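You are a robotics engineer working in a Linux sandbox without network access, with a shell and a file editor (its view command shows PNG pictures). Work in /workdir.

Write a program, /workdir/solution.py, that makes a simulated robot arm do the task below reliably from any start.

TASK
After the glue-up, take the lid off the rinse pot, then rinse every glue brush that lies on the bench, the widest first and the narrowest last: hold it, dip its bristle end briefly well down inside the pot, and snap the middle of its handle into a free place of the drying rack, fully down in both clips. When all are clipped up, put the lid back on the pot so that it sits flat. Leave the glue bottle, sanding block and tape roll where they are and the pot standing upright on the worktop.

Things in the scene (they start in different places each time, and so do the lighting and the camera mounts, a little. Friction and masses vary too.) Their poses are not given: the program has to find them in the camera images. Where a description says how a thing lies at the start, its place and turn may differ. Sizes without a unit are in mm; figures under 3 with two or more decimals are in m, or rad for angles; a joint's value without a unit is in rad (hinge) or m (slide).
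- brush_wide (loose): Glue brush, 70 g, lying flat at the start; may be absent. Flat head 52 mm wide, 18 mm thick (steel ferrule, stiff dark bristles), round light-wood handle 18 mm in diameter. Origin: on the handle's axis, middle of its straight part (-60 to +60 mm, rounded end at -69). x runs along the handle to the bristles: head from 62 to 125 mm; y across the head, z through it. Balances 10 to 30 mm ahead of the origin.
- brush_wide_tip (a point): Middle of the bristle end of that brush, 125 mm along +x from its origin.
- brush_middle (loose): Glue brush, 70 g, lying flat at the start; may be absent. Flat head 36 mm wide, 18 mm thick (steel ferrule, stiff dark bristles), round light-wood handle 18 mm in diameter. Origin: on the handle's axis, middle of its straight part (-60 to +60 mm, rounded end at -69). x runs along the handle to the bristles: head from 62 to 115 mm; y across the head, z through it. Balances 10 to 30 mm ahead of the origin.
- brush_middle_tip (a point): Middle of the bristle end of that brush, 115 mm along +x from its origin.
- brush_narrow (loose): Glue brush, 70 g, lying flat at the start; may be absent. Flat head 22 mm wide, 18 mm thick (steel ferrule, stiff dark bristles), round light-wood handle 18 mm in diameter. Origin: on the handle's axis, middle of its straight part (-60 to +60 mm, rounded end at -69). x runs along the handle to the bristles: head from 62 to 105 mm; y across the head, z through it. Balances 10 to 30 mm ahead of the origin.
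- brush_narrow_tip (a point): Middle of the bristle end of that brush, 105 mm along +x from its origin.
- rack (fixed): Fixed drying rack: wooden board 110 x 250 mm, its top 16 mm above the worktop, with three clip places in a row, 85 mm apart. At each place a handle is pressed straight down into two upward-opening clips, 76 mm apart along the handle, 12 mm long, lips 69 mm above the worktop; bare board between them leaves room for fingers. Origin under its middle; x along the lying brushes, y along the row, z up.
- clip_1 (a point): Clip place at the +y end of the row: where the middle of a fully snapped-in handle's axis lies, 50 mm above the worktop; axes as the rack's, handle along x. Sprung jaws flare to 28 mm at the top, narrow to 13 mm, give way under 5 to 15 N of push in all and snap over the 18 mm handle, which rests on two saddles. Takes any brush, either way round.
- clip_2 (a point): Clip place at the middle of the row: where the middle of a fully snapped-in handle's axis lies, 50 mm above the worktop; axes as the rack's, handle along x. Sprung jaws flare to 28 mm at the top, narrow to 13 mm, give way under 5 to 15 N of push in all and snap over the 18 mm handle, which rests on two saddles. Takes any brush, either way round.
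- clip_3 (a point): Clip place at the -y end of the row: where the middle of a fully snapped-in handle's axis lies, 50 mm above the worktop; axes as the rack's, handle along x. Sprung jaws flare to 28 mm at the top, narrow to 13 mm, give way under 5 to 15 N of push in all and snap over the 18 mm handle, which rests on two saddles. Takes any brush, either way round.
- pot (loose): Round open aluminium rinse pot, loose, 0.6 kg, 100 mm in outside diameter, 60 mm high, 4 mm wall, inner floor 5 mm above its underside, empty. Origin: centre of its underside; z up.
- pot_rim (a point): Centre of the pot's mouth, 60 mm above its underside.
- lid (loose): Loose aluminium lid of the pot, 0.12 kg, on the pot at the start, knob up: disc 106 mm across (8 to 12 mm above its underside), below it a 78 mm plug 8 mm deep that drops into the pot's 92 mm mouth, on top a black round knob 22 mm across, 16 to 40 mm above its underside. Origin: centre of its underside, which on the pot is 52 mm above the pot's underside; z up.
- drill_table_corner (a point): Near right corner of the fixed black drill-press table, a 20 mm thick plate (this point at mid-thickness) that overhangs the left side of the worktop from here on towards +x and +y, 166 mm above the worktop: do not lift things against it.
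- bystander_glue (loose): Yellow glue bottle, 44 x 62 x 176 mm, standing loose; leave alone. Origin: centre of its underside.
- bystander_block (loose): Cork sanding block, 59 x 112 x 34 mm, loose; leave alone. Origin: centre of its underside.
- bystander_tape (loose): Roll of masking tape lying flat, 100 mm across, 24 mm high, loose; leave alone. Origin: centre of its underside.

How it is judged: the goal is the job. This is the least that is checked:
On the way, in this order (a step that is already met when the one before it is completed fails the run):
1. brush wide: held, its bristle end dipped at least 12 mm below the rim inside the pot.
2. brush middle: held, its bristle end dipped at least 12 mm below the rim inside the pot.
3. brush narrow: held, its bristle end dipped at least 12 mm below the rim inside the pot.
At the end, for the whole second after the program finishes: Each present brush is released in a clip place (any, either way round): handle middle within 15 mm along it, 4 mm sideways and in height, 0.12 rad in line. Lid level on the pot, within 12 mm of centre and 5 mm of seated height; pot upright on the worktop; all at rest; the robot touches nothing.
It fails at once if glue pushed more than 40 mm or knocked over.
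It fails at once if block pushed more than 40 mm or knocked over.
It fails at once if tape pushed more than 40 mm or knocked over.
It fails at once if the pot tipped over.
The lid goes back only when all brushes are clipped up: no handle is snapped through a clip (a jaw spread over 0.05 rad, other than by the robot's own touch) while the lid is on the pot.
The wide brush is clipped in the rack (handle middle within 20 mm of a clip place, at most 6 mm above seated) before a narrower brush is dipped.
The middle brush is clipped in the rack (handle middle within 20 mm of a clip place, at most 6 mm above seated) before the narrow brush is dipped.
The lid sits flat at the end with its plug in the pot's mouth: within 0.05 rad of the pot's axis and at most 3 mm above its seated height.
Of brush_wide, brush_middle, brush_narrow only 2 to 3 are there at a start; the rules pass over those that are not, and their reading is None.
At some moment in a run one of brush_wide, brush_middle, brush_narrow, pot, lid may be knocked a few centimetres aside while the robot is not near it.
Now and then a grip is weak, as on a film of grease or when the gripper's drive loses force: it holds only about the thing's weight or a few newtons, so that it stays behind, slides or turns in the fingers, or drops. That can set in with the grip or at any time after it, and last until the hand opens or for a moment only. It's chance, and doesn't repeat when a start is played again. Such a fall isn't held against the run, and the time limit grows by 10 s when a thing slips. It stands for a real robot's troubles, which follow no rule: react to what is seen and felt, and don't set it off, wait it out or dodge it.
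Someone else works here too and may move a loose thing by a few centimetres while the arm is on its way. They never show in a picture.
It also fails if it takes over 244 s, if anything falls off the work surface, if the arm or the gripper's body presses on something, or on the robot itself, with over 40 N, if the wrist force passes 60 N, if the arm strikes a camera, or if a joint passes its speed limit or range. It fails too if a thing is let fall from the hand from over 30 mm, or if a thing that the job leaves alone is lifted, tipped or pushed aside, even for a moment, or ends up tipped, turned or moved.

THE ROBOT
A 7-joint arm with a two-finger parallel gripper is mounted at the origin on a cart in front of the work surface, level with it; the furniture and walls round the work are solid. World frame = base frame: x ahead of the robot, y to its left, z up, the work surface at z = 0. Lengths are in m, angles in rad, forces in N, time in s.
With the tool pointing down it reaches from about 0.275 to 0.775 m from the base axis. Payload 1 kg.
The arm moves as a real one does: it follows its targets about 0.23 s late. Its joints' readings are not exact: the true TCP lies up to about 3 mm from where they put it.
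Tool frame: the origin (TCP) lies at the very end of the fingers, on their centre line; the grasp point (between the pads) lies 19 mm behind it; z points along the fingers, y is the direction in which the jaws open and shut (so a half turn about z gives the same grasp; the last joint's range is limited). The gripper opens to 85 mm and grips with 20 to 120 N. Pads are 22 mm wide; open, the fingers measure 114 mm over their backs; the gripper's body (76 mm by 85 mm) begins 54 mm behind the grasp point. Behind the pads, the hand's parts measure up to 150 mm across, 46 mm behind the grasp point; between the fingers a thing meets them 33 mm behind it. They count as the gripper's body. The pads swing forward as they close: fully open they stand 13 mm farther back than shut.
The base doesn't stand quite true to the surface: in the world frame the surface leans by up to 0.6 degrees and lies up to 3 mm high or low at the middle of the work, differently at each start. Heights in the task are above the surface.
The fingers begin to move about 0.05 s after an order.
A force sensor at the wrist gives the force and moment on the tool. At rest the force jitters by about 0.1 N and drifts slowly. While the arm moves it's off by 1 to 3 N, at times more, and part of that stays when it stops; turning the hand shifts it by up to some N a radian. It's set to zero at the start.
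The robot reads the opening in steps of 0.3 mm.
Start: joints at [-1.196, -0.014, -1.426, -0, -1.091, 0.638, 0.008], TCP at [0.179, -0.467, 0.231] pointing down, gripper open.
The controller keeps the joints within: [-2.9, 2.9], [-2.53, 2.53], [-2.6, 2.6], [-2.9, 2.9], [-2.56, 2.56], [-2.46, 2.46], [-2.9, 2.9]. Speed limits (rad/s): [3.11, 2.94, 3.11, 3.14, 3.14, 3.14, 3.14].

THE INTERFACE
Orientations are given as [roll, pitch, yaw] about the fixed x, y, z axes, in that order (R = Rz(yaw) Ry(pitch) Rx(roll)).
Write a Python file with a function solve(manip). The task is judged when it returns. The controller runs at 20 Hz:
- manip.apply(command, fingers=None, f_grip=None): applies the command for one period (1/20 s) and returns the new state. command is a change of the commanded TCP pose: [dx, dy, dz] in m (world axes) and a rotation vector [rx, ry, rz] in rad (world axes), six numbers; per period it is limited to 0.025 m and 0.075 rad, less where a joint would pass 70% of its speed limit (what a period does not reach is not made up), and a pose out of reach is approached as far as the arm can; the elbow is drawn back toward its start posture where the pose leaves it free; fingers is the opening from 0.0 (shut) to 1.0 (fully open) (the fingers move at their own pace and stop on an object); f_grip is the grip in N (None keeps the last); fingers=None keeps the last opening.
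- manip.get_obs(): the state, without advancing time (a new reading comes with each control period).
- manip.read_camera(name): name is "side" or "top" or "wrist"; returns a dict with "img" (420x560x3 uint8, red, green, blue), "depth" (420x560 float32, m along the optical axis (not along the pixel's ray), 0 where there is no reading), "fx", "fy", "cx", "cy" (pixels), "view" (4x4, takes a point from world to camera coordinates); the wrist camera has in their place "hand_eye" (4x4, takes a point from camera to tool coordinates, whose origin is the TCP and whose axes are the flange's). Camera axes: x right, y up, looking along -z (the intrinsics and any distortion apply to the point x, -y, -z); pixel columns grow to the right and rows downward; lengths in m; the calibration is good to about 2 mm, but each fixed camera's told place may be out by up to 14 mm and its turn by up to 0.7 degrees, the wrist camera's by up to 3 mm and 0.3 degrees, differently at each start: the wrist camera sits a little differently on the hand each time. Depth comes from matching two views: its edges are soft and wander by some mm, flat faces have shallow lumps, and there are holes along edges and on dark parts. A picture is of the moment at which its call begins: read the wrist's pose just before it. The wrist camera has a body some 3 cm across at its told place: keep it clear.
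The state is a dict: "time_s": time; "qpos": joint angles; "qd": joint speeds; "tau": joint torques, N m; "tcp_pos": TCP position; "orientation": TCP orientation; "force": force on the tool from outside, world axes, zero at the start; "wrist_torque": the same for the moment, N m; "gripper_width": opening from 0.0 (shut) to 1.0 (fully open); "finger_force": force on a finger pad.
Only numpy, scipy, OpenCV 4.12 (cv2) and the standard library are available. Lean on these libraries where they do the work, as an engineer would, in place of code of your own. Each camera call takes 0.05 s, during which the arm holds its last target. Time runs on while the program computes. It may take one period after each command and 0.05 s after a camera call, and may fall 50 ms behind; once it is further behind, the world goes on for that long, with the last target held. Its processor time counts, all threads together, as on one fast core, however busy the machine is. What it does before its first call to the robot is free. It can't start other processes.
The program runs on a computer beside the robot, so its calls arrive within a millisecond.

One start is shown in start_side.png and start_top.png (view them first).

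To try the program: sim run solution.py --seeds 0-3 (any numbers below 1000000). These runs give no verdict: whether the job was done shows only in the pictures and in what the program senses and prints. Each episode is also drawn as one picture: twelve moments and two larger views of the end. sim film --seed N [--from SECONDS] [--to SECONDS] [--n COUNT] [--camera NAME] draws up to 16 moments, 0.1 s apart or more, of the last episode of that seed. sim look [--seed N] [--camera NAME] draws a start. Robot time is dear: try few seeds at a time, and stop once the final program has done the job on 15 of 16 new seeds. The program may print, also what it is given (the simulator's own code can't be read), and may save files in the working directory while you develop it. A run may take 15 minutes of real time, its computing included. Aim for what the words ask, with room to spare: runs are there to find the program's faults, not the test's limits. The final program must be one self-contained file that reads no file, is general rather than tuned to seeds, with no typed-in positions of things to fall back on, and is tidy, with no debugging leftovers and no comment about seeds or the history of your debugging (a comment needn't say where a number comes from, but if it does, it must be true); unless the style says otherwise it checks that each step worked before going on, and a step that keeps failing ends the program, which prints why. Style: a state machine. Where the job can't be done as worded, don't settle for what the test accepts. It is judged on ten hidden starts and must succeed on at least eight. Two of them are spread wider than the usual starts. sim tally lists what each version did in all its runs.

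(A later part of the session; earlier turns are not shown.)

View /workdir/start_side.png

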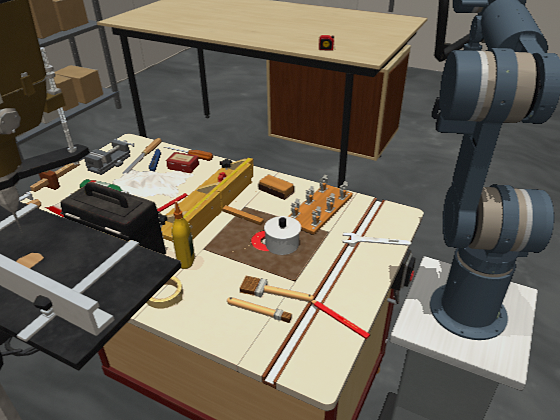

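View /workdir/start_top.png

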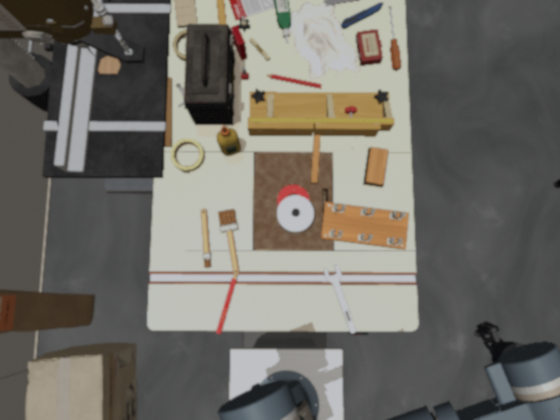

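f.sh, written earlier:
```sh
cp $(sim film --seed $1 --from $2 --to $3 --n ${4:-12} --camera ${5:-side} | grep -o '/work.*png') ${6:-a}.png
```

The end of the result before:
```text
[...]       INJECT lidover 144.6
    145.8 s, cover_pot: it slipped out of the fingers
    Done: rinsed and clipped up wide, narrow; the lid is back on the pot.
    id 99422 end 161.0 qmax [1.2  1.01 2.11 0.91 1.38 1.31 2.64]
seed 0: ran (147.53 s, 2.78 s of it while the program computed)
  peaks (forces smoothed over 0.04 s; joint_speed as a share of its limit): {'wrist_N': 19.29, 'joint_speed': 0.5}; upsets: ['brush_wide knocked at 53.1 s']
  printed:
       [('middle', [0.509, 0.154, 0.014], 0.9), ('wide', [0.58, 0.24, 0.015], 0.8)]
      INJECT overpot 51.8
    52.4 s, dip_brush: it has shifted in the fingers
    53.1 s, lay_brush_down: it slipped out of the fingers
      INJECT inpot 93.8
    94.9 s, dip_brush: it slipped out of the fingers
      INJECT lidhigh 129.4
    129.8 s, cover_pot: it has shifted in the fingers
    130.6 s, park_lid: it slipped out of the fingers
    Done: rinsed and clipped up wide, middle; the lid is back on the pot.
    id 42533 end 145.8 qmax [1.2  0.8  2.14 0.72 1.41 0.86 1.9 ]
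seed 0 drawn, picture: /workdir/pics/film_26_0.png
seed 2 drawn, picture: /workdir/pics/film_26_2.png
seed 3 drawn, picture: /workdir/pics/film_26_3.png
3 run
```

```bash
cd /workdir; for f in r/*.txt; do echo $f; grep -v 'held.*True\|== recover\|pot \[' $f | sed 's/array//g;s/np.float64//g' | awk '/ grasp /{l=$0;next}{if(l&&/grip/)print l;print}' | cut -c1-210 | tail -n +10; done; sh f.sh 2 54 70 16 side a; sh f.sh 3 88 112 16 wrist b; sh f.sh 2 101 122 16 wrist c
```

View /workdir/b.png

View /workdir/c.png

```text
r/42533.txt
   lower 0.0035 maxF [0.6 1.2 4.8] endF [-0.4 -1.2  4.4] dxy [0. 0.]
34.6 lid down -0.0004 at [0.658 0.036 0.002]
35.8 == park_lid ok wide
38.0 grasp (([0.5762, 0.2454, 0.0045, 2.3071, 0.    ]), 0.044, np.True_) Brush(kind='wide', origin=([0.5829, 0.238 , 0.0119]), axis=([-0.6716,  0.7409,  0.0014]), match=(0.7876471102633404), height=(0.009010556
   grip w 0.0157 dF [-2.7 -1.2 13.3] max [ 3.4  1.3 13.6]
45.3 == grasp_brush ok wide
52.4 held #21 False [-0.011   0.     -0.0066] [1.     0.     0.0051] ff 0 w 0.0305 q [-0.6  0.3 -1.5  0.7 -1.2  0.9  0.9]
52.4 held #22 False [-0.011   0.     -0.0066] [1.     0.     0.0051] ff 0 w 0.0305 q [-0.6  0.3 -1.5  0.7 -1.2  0.9  0.9]
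57.2 grasp (([ 0.346 ,  0.0996,  0.0037, -0.2633,  0.    ]), 0.044, np.True_) Brush(kind='wide', origin=([0.3363, 0.1022, 0.0113]), axis=([ 0.9655, -0.2602,  0.0019]), match=(0.8897875684084744), height=(0.0090
   grip w 0.0157 dF [-1.1  0.2 17.9] max [ 3.2  0.7 18.6]
61.6 == grasp_brush ok wide
70.3 == dip_brush ok wide
   lower None maxF [1.1 2.  5.8] endF [ 0.6 -1.9 -0.6] dxy [0. 0.] Fz [ 0  0  0  0  0  0  0  0  0  1  3  5  6  5  4  2  2  1 -1]
   lower 0.0039 maxF [ 5.5  3.8 15.2] endF [-5.3 -2.6 15. ] dxy [-0.0001 -0.0001] Fz [-1 -1 -1 -1 -2 -2 -2 -2 -2 -1 -1  1  5  9 11 14 15 15]
80.3 == clip_brush ok wide
   place 0 #35 wide 0.75 [-0.0023 -0.0009 -0.0001  0.002 ] True
81.6 == check_clip ok wide
84.4 grasp (([ 0.513 ,  0.1414,  0.004 , -1.2478,  0.    ]), 0.044, np.True_) Brush(kind='middle', origin=([0.5099, 0.1509, 0.0116]), axis=([ 0.3174, -0.9483,  0.0015]), match=(0.8798039312185759), height=(0.00
   grip w 0.0157 dF [-1.6 -0.3 13.4] max [ 3.6  0.6 13.9]
88.7 == grasp_brush ok middle
94.0 held #42 False [0.0168 0.     0.0251] [ 0.9314  0.     -0.3639] ff 0 w 0.0305 q [-0.5  0.4 -1.5  0.7 -1.1  0.8  0.8]
97.7 grasp (([ 0.4255,  0.0512,  0.073 , -1.3023,  0.6   ]), 0.044, np.True_) Brush(kind='middle', origin=([0.4282, 0.0413, 0.0792]), axis=([ 0.2159, -0.7849, -0.5808]), match=(0.6989313479597744), height=(0.07
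   grip w 0.0159 dF [ 0.3 -0.8  1.5] max [0.7 1.  1.5]
102.7 == grasp_brush ok middle
112.1 == dip_brush ok middle
   lower None maxF [0.9 2.6 5.7] endF [-0.  -2.5  0.3] dxy [0. 0.] Fz [0 0 0 0 1 0 0 0 0 0 2 5 6 6 5 4 2 2 0]
   lower 0.0034 maxF [ 5.4  3.1 16.7] endF [-5.2 -0.6 16.5] dxy [-0.0001 -0.    ] Fz [ 0  0  0  0 -1 -1 -1 -1 -2 -2 -2 -1  0  4  8 11 14 17 17 17]
120.5 == clip_brush ok middle
   place 0 #56 wide 0.75 [-0.0009 -0.0009 -0.0001  0.0087] True
   place 1 #56 middle 0.77 [ 0.0015 -0.0001 -0.0001  0.0024] True
121.7 == check_clip ok middle
123.6 lid #57 Lid(origin=([0.6582, 0.0368, 0.0019]), axis=([ 0.0028, -0.0148,  0.9999])) h -0.00015073746546535958
123.6 grasp (([ 0.6583,  0.0366,  0.0179, -0.1071,  0.    ]), 0.05, np.True_) Lid(origin=([0.6582, 0.0368, 0.0019]), axis=([ 0.0028, -0.0148,  0.9999]))
   grip w 0.0202 dF [-2.1 -0.3 13.1] max [ 2.3  2.9 13.1]
127.9 == grasp_lid ok None
129.8 held #61 False [-0.0004  0.0005  0.0174] [ 0.0076  0.0106 -0.9999] ff 0 w 0.0305 q [-0.1 -0.4 -1.9  0.  -1.3  0.4 -0. ]
129.8 held #62 False [-0.0004  0.0005  0.0174] [ 0.0076  0.0106 -0.9999] ff 0 w 0.0305 q [-0.1 -0.4 -1.9  0.  -1.3  0.4 -0. ]
131.8 lid #63 Lid(origin=([ 0.3508, -0.0531,  0.0014]), axis=([ 0.0027, -0.0153,  0.9999])) h 1.2676748675440963e-05
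131.8 grasp (([ 0.3508, -0.0533,  0.0174, -0.0411,  0.    ]), 0.05, np.True_) Lid(origin=([ 0.3508, -0.0531,  0.0014]), axis=([ 0.0027, -0.0153,  0.9999]))
   grip w 0.0202 dF [-1.   0.5 20. ] max [ 1.   0.8 20. ]
136.1 == grasp_lid ok None
   lower None maxF [0.6 0.5 0.6] endF [ 0.3 -0.1  0. ] dxy [0. 0.]
   lower 0.0035 maxF [1.1 0.7 6.7] endF [-0.8  0.3  6.6] dxy [0. 0.]
143.4 lid down -0.0005 at [ 0.4539 -0.0387  0.0537]
144.6 == cover_pot ok None
145.8 lid #70 Lid(origin=([ 0.4543, -0.0382,  0.0536]), axis=([ 0.0059, -0.0147,  0.9999])) h 0.05186605391586548
145.8 == check_lid ok None
r/55042.txt
30.3 grasp (([ 0.3698,  0.1043,  0.0148, -0.0462,  0.    ]), 0.05, np.True_) Lid(origin=([ 0.3697,  0.1044, -0.0012]), axis=([ 0.0025, -0.0104,  0.9999]))
   grip w 0.0202 dF [-1.7 -1.2 20. ] max [ 1.7  1.7 20. ]
34.8 == grasp_lid ok wide
   lower None maxF [0.6 0.4 0.4] endF [-0.5  0.1 -0. ] dxy [0. 0.]
   lower 0.004 maxF [ 1.8  0.9 11.1] endF [-1.6  0.7 10.9] dxy [0. 0.]
41.3 lid down 0.0001 at [ 0.298   0.09   -0.0006]
42.4 == park_lid ok wide
44.8 grasp (([ 0.4396,  0.2347,  0.0015, -0.2282,  0.    ]), 0.044, np.True_) Brush(kind='wide', origin=([0.4299, 0.237 , 0.009 ]), axis=([ 0.9741, -0.2262,  0.0003]), match=(0.9127978039138324), height=(0.0090
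   grip w 0.0157 dF [-1.9 -1.3 16.8] max [ 3.6  1.8 17.1]
49.0 == grasp_brush ok wide
54.5 held #26 False [0.0151 0.     0.0258] [ 0.9463  0.     -0.3233] ff 0 w 0.0305 q [-0.3  0.6 -1.3  0.7 -1.   0.9  0.9]
58.2 grasp (([ 0.4742,  0.162 ,  0.0721, -1.1042,  0.6   ]), 0.044, np.True_) Brush(kind='wide', origin=([0.4735, 0.1635, 0.0873]), axis=([ 0.3554, -0.7056, -0.6131]), match=(0.6346888123416852), height=(0.0878
   grip w 0.0159 dF [ 0.2 -1.1  1. ] max [0.7 1.1 1.2]
63.1 == grasp_brush ok wide
72.3 == dip_brush ok wide
   lower None maxF [1.3 2.7 6.4] endF [ 0.7 -2.7  1.7] dxy [0. 0.] Fz [ 0  0  0  0 -1  0  1  0  0  1  1  1  4  5  6  5  4  2  2]
   lower None maxF [4.1 4.5 9.9] endF [-4.1 -1.6  9.9] dxy [-0.     -0.0002] Fz [ 1  1  1  1  1  0  0 -1 -1 -1 -2 -2 -2 -2 -2 -1 -1  4  8  9]
82.4 == clip_brush ok wide
   place 1 #40 wide 0.80 [-0.0027 -0.0004  0.0001  0.0018] True
83.6 == check_clip ok wide
86.5 grasp (([ 0.4338,  0.3236,  0.0021, -0.1761,  0.    ]), 0.044, np.True_) Brush(kind='middle', origin=([0.4239, 0.3253, 0.0098]), axis=([ 0.9845, -0.1752,  0.0005]), match=(0.9182267098939069), height=(0.00
   grip w 0.0157 dF [-1.3 -1.  15. ] max [ 3.1  2.1 15. ]
90.8 == grasp_brush ok middle
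99.4 == dip_brush ok middle
   place 1 #50 wide 0.72 [-0.     -0.0009  0.0001  0.0015] True
   place 1 #51 wide 0.75 [-0.0033 -0.0001  0.0001  0.0057] True
104.6 grasp (([ 0.4006, -0.1746,  0.0092, -0.2504, -0.4122]), 0.029, np.True_) Brush(kind='middle', origin=([ 0.4011, -0.1747,  0.0203]), axis=([ 0.951 , -0.2432,  0.191 ]), match=(0.7873547776303146), height=(
   grip w 0.0159 dF [-2.5 -0.3  7.3] max [2.5 0.5 7.3]
109.2 == grasp_brush ok middle
   lower None maxF [0.5 0.6 3. ] endF [-0.3  0.6  3. ] dxy [0. 0.]
116.2 == lay_brush_down ok middle
120.3 grasp (([0.399 , 0.2753, 0.0045, 2.097 , 0.0745]), 0.044, np.True_) Brush(kind='middle', origin=([0.3935, 0.2846, 0.0147]), axis=([ 0.5008, -0.8623,  0.0745]), match=(0.7246666199974482), height=(0.013338
   grip w 0.0159 dF [-0.9  0.   9.5] max [ 2.6  1.  11. ]
124.6 == grasp_brush ok middle
   lower None maxF [1.  3.7 6. ] endF [-0.1 -3.3 -1.6] dxy [ 0. -0.] Fz [ 0  0  0  0  0  0  0  0  2  3  4  6  5  4  4  2  1 -1 -2]
   lower 0.0051 maxF [ 5.5  3.8 17.1] endF [-5.5 -0.8 16.6] dxy [-0.0001 -0.0001] Fz [-1 -2 -1 -2 -2 -2 -2 -2  1  6 10 14 17 17 17]
134.2 == clip_brush ok middle
   place 1 #61 wide 0.80 [-0.0016 -0.0004  0.0001  0.0021] True
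   place 0 #61 narrow 0.60 [ 0.0008 -0.0009  0.0001  0.0049] True
135.7 == check_clip ok middle
137.8 lid #62 Lid(origin=([ 0.2712,  0.1257, -0.0009]), axis=([ 0.0012, -0.0089,  1.    ])) h 2.223512039450492e-05
137.8 grasp (([ 0.2712,  0.1256,  0.0151, -0.0924,  0.    ]), 0.05, np.True_) Lid(origin=([ 0.2712,  0.1257, -0.0009]), axis=([ 0.0012, -0.0089,  1.    ]))
   grip w 0.0202 dF [-5.  -6.5 29.7] max [ 5.  11.  29.9]
142.1 == grasp_lid ok None
   lower None maxF [0.6 0.4 0.4] endF [ 0.   0.2 -0. ] dxy [0. 0.]
   lower 0.0043 maxF [1.1 0.4 5.1] endF [-1.1 -0.2  4.7] dxy [0. 0.]
149.3 lid down 0.0003 at [0.5162 0.0799 0.0516]
150.5 == cover_pot ok None
151.7 lid #69 Lid(origin=([0.5164, 0.0798, 0.0513]), axis=([ 0.0005, -0.0132,  0.9999])) h 0.05210749944652332
151.7 == check_lid ok None
r/99422.txt
   lower 0.0042 maxF [1.8 0.6 6.8] endF [-1.4 -0.5  6.4] dxy [0. 0.]
34.0 lid down 0.0002 at [ 0.412   0.042  -0.0036]
35.1 == park_lid ok wide
36.4 grasp (([ 0.5449,  0.1375, -0.001 ,  2.8934,  0.    ]), 0.044, np.True_) Brush(kind='wide', origin=([0.5546, 0.135 , 0.0066]), axis=([-0.9693,  0.2457,  0.0016]), match=(0.8562788350585453), height=(0.0090
   grip w 0.0157 dF [-2.7  0.2 15.6] max [ 4.2  0.5 15.7]
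43.4 == grasp_brush ok wide
54.7 grasp (([ 0.5591,  0.0962, -0.0011, -1.4109,  0.    ]), 0.044, np.True_) Brush(kind='wide', origin=([0.5575, 0.1061, 0.0067]), axis=([ 0.1592, -0.9872,  0.0001]), match=(0.9309648907418355), height=(0.0092
   grip w 0.0157 dF [-1.2 -0.1 12.7] max [ 2.5  0.5 13.1]
59.0 == grasp_brush ok wide
67.2 == dip_brush ok wide
   lower None maxF [0.9 2.6 5.9] endF [ 0.1 -2.5 -1.3] dxy [0. 0.] Fz [ 0  0  0  0  0  0  0 -1  0  2  3  6  6  5  3  2  0 -1 -1]
   lower 0.0048 maxF [ 4.6  3.2 15.9] endF [-4.4 -1.4 15.8] dxy [-0. -0.] Fz [-1 -1 -2 -2 -2 -2 -2 -2 -1  2  6 10 13 16 16 16]
75.0 == clip_brush ok wide
   place 1 #33 wide 0.81 [-0.0018  0.      0.0002  0.0024] True
76.2 == check_clip ok wide
78.4 grasp (([ 0.5241,  0.2277, -0.0011,  0.0184,  0.    ]), 0.044, np.True_) Brush(kind='narrow', origin=([0.5341, 0.2278, 0.0067]), axis=([-0.9998, -0.0184,  0.0003]), match=(0.964734066011528), height=(0.009
   grip w 0.0157 dF [-1.2 -0.8 14.2] max [ 2.8  1.7 14.3]
82.8 == grasp_brush ok narrow
88.6 held #39 False [ 0.0117  0.     -0.0074] [-1.     -0.     -0.0002] ff 0 w 0.0305 q [-0.3  1.  -0.7  0.9 -0.7  1.3 -2. ]
88.6 held #40 False [ 0.0117  0.     -0.0074] [-1.     -0.     -0.0002] ff 0 w 0.0305 q [-0.3  1.  -0.7  0.9 -0.7  1.3 -2. ]
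99.5 grasp (([0.6417, 0.1762, 0.0058, 1.8814, 0.4393]), 0.029, np.True_) Brush(kind='narrow', origin=([0.6527, 0.1418, 0.0347]), axis=([ 0.2766, -0.8617,  0.4253]), match=(0.7812983719231084), height=(0.0351596
   grip w 0.0159 dF [1.1 0.5 3.8] max [1.1 1.8 6. ]
105.2 == grasp_brush ok narrow
   lower None maxF [0.7 0.7 1.9] endF [-0.   0.7  1.9] dxy [0. 0.]
110.7 == lay_brush_down ok narrow
114.8 grasp (([ 0.5616,  0.1439, -0.0009, -1.5766,  0.    ]), 0.044, np.True_) Brush(kind='narrow', origin=([0.5617, 0.1539, 0.0069]), axis=([-0.0058, -1.    ,  0.005 ]), match=(0.9701254835634119), height=(0.0
   grip w 0.0157 dF [-1.9 -1.  13.6] max [ 3.2  1.2 13.9]
119.1 == grasp_brush ok narrow
127.0 == dip_brush ok narrow
   lower None maxF [0.9 3.6 6.3] endF [ 0.3 -3.6 -1.3] dxy [ 0. -0.] Fz [ 0  0  0  0  0  0  0  0  2  3  4  6  6  4  3  2  1 -1 -1]
   lower 0.0045 maxF [ 5.3  3.8 16.1] endF [-5. -1. 16.] dxy [-0.0001 -0.0001] Fz [-1 -1 -2 -2 -2 -2 -1 -1  2  5  9 12 15 16 16]
135.0 == clip_brush ok narrow
   place 1 #58 wide 0.80 [-0.0022 -0.      0.0002  0.0002] True
   place 2 #58 narrow 0.73 [-0.0026  0.0002  0.0002  0.0018] True
136.3 == check_clip ok narrow
137.9 lid #59 Lid(origin=([ 0.3855,  0.1013, -0.0036]), axis=([-0.007 , -0.0126,  0.9999])) h 7.581683873322375e-05
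137.9 grasp (([ 0.3854,  0.1011,  0.0124, -0.0904,  0.    ]), 0.05, np.True_) Lid(origin=([ 0.3855,  0.1013, -0.0036]), axis=([-0.007 , -0.0126,  0.9999]))
   grip w 0.0202 dF [-1.5 -1.7 18.8] max [ 1.6  1.8 18.9]
142.3 == grasp_lid ok None
145.3 held #64 False [-0.0003  0.0002  0.0163] [-0.0049  0.007  -1.    ] ff 0 w 0.0100 q [ 0.   0.6 -1.   0.  -0.8  0.8  0. ]
147.0 lid #65 Lid(origin=([0.6721, 0.0194, 0.0554]), axis=([0.1305, 0.053 , 0.99  ])) h 0.05671946201636365
147.0 grasp (([0.6741, 0.0203, 0.0712, 0.3854, 0.1413]), 0.05, np.True_) Lid(origin=([0.6721, 0.0194, 0.0554]), axis=([0.1305, 0.053 , 0.99  ]))
   grip w 0.0202 dF [-0.5 -0.3  3.7] max [1.1 2.5 3.7]
151.6 == grasp_lid ok None
   lower None maxF [0.5 0.3 0.6] endF [-0.  -0.1 -0.1] dxy [0. 0.]
   lower 0.0045 maxF [0.9 0.8 5.3] endF [-0.5  0.8  5.1] dxy [0. 0.]
158.6 lid down 0.0006 at [0.6802 0.0233 0.0509]
159.7 == cover_pot ok None
161.0 lid #72 Lid(origin=([0.6802, 0.0244, 0.0508]), axis=([-0.0078, -0.0096,  0.9999])) h 0.052078782951028565
161.0 == check_lid ok None
```

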